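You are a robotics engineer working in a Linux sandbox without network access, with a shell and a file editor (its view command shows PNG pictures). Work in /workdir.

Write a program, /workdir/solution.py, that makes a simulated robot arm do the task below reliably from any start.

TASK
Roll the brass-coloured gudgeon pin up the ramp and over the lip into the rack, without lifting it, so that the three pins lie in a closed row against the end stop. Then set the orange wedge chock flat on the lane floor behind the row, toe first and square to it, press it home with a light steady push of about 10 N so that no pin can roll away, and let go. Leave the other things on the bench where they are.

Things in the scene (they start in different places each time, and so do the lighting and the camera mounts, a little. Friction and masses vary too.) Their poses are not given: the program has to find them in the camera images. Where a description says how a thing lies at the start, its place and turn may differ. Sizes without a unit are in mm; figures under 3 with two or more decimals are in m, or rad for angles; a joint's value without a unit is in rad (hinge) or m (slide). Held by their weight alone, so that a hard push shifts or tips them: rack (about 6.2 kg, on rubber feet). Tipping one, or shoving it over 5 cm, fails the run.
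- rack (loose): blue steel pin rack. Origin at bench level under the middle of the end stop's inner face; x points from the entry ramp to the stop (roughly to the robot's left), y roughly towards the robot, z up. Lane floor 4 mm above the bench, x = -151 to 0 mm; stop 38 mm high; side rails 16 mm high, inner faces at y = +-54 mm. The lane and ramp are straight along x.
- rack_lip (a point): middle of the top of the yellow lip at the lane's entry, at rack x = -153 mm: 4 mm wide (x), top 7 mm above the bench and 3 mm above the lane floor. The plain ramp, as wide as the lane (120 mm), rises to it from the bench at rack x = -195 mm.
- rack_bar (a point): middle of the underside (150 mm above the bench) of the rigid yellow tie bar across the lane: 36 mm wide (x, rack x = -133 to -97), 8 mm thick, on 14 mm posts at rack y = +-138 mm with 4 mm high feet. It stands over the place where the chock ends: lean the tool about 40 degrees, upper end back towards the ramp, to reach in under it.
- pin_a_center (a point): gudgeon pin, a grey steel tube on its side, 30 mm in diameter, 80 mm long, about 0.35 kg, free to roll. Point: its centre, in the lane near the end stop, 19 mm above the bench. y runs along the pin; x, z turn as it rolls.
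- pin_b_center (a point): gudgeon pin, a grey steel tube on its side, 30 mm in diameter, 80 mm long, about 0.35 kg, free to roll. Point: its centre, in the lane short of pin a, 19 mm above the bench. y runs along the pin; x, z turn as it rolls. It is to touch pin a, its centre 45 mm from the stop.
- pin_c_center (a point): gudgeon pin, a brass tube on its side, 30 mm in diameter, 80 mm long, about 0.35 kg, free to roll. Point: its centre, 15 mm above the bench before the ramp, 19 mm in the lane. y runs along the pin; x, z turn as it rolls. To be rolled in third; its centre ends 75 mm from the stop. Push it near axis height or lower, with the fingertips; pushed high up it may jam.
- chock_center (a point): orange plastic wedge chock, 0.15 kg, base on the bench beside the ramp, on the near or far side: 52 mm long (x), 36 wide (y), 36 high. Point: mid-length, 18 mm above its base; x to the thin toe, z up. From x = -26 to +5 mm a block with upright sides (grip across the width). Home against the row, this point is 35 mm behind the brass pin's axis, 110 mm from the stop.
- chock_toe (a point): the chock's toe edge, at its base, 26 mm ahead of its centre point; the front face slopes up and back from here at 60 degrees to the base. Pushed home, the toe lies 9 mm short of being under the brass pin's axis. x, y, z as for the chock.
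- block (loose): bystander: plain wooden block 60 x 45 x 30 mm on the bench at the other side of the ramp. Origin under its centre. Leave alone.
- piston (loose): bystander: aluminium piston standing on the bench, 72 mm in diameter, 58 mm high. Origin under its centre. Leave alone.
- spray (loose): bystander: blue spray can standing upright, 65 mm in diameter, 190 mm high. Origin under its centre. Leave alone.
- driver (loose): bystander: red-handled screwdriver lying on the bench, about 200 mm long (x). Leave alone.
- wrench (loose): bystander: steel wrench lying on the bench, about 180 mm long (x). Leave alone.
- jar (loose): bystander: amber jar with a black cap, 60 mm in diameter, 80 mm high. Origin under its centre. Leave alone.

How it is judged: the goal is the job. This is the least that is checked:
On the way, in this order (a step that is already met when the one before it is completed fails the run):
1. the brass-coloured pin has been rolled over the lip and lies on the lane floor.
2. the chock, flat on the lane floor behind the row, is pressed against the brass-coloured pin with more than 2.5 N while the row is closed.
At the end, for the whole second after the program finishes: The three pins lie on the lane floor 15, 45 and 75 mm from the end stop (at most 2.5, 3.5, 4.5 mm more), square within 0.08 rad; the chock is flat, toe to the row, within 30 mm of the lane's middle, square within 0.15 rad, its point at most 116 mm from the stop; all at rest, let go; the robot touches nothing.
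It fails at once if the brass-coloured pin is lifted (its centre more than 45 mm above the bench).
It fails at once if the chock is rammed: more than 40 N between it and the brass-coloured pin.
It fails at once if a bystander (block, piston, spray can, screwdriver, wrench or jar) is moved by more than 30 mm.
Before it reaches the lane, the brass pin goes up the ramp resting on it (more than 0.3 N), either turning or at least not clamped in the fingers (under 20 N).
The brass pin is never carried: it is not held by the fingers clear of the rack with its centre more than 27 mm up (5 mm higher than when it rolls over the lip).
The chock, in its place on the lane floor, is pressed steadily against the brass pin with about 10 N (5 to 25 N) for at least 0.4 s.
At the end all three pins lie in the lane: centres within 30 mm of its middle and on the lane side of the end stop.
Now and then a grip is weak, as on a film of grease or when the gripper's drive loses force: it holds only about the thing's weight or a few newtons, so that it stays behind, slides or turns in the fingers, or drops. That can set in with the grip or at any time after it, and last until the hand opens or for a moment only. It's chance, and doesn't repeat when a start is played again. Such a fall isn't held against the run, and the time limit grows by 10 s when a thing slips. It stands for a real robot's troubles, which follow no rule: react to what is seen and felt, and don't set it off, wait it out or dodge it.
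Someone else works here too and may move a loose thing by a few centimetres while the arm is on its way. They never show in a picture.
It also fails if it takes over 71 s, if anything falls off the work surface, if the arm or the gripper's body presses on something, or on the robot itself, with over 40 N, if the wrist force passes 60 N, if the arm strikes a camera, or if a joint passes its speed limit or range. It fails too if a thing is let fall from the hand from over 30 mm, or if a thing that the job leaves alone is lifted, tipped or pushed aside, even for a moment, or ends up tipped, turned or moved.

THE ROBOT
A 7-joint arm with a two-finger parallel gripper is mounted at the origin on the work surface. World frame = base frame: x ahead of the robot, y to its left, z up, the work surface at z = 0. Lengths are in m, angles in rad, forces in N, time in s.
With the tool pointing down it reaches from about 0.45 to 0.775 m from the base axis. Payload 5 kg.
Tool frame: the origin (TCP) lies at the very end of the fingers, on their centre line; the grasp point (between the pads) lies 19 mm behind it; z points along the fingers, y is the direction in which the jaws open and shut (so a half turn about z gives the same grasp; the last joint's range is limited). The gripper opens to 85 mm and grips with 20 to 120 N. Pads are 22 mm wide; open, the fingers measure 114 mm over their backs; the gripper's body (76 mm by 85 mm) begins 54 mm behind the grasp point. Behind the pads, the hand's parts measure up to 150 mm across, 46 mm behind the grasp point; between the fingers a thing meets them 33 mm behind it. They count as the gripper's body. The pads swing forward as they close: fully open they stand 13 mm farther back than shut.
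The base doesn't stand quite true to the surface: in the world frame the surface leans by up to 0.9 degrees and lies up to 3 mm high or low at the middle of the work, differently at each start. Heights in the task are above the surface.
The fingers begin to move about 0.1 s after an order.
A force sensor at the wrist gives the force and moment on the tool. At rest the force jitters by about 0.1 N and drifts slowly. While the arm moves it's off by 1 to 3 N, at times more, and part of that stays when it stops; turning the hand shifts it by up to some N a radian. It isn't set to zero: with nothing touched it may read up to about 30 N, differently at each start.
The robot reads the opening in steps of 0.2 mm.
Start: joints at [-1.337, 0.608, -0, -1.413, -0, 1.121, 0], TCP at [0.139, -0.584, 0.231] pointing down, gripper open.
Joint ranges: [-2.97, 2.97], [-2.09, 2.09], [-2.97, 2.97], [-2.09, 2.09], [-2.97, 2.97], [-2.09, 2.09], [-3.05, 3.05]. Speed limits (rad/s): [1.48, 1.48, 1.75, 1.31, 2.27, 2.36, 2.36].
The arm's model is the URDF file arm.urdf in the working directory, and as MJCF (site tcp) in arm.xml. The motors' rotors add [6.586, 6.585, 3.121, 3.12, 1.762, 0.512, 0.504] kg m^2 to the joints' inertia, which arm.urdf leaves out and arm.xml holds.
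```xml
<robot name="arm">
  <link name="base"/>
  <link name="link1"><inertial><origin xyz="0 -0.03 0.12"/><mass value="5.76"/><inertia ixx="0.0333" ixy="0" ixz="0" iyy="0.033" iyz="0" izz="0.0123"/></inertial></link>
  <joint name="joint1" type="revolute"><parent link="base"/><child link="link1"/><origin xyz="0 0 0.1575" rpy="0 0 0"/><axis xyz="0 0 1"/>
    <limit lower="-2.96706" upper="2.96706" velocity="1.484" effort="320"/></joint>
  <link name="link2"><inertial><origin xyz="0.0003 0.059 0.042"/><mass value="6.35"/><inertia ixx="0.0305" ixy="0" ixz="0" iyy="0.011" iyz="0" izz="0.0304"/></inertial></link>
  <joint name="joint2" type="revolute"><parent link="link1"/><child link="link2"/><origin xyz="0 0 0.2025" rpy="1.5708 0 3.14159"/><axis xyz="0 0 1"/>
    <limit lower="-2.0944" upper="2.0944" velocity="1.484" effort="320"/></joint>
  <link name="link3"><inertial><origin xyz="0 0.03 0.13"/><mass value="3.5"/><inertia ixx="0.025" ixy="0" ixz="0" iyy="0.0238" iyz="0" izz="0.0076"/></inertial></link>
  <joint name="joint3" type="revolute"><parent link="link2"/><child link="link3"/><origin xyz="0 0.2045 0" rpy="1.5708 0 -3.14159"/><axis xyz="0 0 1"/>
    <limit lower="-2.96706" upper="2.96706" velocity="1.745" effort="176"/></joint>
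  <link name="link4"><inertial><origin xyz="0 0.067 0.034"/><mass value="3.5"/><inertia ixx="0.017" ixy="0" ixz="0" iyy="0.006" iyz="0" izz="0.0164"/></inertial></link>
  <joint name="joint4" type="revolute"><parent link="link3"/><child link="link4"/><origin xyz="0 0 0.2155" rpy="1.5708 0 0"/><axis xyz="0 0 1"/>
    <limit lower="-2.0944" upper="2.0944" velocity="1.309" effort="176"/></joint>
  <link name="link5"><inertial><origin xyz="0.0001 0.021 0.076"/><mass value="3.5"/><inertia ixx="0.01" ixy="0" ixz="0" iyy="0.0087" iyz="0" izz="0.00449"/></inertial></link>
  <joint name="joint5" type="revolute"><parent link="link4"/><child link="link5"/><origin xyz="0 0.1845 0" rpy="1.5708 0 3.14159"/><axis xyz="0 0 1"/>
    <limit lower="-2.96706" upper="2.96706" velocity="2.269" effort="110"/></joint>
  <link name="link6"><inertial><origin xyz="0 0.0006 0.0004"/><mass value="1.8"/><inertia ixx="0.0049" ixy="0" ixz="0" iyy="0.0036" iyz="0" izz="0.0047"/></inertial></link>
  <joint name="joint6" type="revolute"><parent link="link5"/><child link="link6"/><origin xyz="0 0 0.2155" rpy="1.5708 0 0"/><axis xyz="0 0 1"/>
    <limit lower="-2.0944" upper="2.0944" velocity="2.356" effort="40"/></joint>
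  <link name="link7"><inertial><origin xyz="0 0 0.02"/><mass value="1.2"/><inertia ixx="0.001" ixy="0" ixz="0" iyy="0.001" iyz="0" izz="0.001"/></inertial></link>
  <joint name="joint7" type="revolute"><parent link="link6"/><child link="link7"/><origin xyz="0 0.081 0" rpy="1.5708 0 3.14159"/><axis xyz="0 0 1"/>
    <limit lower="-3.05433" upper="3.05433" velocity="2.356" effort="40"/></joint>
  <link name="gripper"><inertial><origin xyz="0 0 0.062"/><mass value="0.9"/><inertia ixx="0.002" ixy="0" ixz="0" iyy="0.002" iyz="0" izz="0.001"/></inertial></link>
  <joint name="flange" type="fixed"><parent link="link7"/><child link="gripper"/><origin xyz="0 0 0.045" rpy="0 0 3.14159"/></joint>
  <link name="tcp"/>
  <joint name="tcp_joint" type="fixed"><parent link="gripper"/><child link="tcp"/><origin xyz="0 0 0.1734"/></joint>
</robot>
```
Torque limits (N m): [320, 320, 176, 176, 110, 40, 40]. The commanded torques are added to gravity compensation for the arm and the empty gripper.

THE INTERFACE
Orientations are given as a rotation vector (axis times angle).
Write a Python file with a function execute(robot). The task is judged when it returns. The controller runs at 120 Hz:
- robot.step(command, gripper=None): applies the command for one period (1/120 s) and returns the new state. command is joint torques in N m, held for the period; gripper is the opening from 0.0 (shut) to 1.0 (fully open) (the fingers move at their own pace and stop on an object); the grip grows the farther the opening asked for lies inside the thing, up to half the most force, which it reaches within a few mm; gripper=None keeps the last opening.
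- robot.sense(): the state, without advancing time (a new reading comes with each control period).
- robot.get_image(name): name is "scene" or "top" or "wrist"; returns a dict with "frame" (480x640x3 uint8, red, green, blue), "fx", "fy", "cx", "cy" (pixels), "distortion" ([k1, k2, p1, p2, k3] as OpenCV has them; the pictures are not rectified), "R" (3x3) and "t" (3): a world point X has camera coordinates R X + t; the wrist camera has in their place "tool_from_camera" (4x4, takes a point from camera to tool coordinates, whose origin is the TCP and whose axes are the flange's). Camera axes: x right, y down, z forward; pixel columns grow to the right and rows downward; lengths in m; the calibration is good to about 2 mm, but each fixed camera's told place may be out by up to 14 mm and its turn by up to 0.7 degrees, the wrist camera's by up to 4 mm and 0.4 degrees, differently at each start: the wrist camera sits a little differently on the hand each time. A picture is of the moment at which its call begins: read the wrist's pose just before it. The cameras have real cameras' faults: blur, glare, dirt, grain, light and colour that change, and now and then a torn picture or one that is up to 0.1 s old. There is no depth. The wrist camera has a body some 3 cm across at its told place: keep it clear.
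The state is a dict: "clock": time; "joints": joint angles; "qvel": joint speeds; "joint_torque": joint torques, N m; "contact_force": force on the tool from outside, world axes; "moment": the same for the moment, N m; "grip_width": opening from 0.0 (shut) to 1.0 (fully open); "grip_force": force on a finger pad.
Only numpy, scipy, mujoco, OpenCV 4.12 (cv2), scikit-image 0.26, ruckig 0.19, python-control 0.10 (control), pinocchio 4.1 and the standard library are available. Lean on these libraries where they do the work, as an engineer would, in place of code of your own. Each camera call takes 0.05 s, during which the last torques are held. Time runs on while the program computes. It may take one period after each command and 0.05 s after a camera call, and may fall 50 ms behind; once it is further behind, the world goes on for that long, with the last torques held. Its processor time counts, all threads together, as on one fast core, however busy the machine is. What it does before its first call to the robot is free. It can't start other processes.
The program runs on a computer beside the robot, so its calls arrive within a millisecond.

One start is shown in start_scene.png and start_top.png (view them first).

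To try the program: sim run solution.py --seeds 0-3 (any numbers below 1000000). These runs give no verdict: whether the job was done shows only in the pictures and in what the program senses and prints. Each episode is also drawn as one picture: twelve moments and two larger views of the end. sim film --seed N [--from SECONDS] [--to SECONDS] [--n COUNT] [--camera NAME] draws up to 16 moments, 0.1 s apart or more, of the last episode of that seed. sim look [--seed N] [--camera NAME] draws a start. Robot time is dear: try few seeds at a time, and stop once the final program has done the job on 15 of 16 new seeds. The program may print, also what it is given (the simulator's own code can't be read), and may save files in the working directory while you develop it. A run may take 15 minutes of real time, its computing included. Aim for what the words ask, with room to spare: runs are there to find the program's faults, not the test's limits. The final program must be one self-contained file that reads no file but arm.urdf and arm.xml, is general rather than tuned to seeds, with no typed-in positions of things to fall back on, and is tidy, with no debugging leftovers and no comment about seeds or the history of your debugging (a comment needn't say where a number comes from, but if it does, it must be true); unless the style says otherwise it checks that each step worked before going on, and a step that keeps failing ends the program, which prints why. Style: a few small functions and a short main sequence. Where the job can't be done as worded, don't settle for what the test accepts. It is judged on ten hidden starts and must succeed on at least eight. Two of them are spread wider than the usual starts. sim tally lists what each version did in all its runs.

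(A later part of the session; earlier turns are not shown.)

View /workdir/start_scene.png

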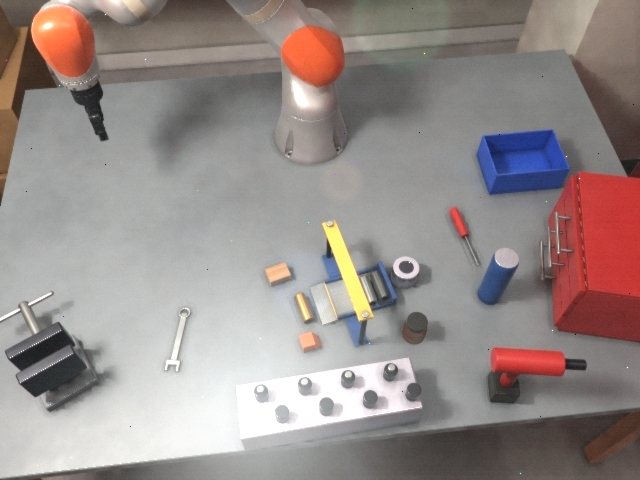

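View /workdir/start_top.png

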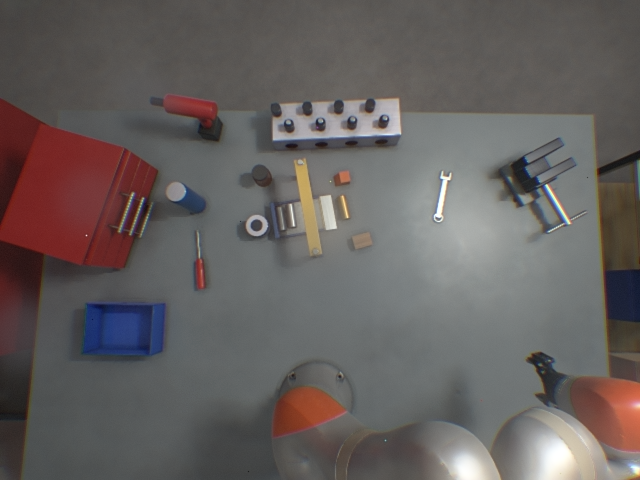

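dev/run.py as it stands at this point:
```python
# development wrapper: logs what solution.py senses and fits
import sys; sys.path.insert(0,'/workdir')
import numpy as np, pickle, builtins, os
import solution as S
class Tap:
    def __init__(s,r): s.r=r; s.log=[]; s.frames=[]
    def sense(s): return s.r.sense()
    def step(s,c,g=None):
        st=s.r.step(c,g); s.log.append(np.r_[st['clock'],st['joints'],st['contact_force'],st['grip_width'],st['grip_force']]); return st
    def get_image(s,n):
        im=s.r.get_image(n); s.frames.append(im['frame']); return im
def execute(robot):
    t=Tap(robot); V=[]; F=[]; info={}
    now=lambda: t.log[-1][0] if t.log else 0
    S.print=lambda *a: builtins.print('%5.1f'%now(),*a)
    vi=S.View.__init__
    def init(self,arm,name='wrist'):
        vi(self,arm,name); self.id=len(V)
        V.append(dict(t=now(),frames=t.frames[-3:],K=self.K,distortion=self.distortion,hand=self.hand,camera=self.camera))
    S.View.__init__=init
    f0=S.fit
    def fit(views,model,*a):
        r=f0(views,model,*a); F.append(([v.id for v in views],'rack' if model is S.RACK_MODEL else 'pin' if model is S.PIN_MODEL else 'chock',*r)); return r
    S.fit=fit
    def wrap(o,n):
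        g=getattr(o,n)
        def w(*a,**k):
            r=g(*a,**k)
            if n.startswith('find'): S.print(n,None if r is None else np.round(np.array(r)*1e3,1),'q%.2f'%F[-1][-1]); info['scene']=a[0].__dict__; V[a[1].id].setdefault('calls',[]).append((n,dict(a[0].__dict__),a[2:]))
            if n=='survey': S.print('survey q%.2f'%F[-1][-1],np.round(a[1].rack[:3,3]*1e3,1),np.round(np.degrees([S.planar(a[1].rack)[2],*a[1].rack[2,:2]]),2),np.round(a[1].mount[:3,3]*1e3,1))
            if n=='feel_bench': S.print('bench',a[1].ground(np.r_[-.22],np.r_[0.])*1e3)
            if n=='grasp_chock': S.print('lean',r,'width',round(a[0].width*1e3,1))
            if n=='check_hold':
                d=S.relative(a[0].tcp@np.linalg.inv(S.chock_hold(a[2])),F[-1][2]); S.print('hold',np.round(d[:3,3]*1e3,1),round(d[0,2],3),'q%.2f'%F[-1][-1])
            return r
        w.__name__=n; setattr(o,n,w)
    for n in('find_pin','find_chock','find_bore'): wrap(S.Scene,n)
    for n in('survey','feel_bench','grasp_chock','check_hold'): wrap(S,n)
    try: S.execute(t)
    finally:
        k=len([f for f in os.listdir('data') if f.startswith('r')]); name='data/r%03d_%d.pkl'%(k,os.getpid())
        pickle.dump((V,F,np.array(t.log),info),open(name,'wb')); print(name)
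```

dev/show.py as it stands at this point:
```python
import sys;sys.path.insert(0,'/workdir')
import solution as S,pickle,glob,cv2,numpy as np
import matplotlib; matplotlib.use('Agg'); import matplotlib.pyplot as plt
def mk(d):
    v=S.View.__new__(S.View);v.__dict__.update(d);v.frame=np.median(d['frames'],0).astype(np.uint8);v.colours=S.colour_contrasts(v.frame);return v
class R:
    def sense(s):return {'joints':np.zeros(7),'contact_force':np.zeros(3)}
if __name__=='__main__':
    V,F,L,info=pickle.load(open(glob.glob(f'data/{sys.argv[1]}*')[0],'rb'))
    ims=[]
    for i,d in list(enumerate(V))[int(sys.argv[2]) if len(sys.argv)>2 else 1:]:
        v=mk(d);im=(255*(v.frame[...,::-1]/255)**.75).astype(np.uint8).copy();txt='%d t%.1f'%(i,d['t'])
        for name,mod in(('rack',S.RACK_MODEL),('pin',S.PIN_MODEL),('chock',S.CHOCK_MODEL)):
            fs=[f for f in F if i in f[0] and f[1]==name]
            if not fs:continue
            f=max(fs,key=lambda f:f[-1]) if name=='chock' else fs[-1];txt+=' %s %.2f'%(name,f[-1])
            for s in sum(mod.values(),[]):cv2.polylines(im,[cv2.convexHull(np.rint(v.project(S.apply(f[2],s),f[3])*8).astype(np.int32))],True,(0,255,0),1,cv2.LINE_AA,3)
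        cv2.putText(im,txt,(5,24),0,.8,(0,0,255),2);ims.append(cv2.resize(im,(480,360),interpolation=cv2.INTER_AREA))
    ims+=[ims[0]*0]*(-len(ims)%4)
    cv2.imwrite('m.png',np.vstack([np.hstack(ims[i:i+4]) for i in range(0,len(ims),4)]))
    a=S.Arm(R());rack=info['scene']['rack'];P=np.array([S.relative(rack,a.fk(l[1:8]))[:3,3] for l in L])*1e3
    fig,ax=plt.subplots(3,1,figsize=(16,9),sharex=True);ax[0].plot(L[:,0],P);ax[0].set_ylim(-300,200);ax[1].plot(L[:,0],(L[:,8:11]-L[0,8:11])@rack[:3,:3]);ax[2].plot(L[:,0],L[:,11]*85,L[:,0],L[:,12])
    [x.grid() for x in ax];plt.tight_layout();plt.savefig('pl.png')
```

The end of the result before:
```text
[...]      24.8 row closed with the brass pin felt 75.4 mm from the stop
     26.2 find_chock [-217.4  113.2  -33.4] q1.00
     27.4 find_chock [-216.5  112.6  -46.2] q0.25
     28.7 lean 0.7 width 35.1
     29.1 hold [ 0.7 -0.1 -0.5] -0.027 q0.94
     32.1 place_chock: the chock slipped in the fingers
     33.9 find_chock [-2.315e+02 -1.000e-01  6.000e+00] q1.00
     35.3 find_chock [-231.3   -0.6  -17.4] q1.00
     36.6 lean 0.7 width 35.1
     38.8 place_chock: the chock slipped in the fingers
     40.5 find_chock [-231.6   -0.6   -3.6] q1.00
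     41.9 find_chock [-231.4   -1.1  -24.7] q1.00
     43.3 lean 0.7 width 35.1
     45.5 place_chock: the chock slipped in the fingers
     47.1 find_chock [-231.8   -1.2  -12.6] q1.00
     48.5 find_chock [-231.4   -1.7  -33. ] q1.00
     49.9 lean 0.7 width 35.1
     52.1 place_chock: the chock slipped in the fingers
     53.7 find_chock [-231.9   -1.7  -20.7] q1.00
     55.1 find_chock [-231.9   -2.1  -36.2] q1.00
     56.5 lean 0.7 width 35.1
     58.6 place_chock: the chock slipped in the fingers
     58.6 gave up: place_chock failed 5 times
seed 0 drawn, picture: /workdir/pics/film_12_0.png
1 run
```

```bash
cd /workdir; rm -f data/r0*; python - <<'E'
s=open('dev/run.py').read()
s=s.replace("import numpy as np, pickle,","import numpy as np, cv2, pickle,")
s=s.replace("        k=len([f","""        for d in V: d['frames']=cv2.imencode('.jpg',np.median(d['frames'],0).astype(np.uint8),[cv2.IMWRITE_JPEG_QUALITY,97,cv2.IMWRITE_JPEG_SAMPLING_FACTOR,cv2.IMWRITE_JPEG_SAMPLING_FACTOR_444])[1]
        k=len([f""")
s=s.replace("            r=g(*a,**k)\n","""            try: r=g(*a,**k)
            except S.Failure:
                if n=='check_hold':
                    d=S.relative(a[0].tcp@np.linalg.inv(S.chock_hold(a[2])),F[-1][2]); S.print('BAD hold',np.round(d[:3,3]*1e3,1),round(d[0,2],3),'q%.2f'%F[-1][-1],a[0].width)
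                    if os.path.exists('dev/STOP'): raise RuntimeError
                raise
""").replace("    t=Tap(robot)","    np.set_printoptions(suppress=True)\n    t=Tap(robot)")
open('dev/run.py','w').write(s)
s=open('dev/show.py').read()
s=s.replace("np.median(d['frames'],0).astype(np.uint8)","cv2.imdecode(d['frames'],1)")
open('dev/show.py','w').write(s)
E
touch dev/STOP; sim run dev/run.py --seeds 10; python dev/show.py r000
```

View /workdir/m.png

View /workdir/pl.png

```text
seed 10: ran (37.39 s, 0.34 s of it while the program computed)
  peaks (forces smoothed over 0.04 s; joint_speed as a share of its limit): {'wrist_N': 20.66, 'joint_speed': 0.8}
  printed:
      9.5 survey q0.85 [563.4 110.    1.7] [87.25 -0.51  0.68] [ 2.2 -2.9 -1.3]
     10.2 find_pin [-225.2    5.2   93.3] q0.97
     12.0 bench [-3.11120248]
     13.1 find_bore [-136.6  -24.1] q0.86
     13.1 a grey pin lies lengthwise in the lane: turning it
     15.2 square_grey_pin: the hand ran into something
     16.5 find_bore None q0.82
     17.0 find_pin [-225.4    5.1   96.2] q0.97
     17.0 the brass pin would catch a rail: lining it up
     21.9 find_pin [-226.     0.1   -2.7] q1.00
     29.3 roll_pin: a pin jammed on its way along the lane
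     30.4 find_pin [-122.3    0.5   18.3] q0.92
     32.3 roll_pin: a pin jammed on its way along the lane
     33.8 find_pin [-123.7    0.1   26.2] q0.92
     35.7 roll_pin: a pin jammed on its way along the lane
     35.7 gave up: roll_pin failed 3 times
    data/r000_25760.pkl
seed 10 drawn, picture: /workdir/pics/film_13_10.png
1 run
```

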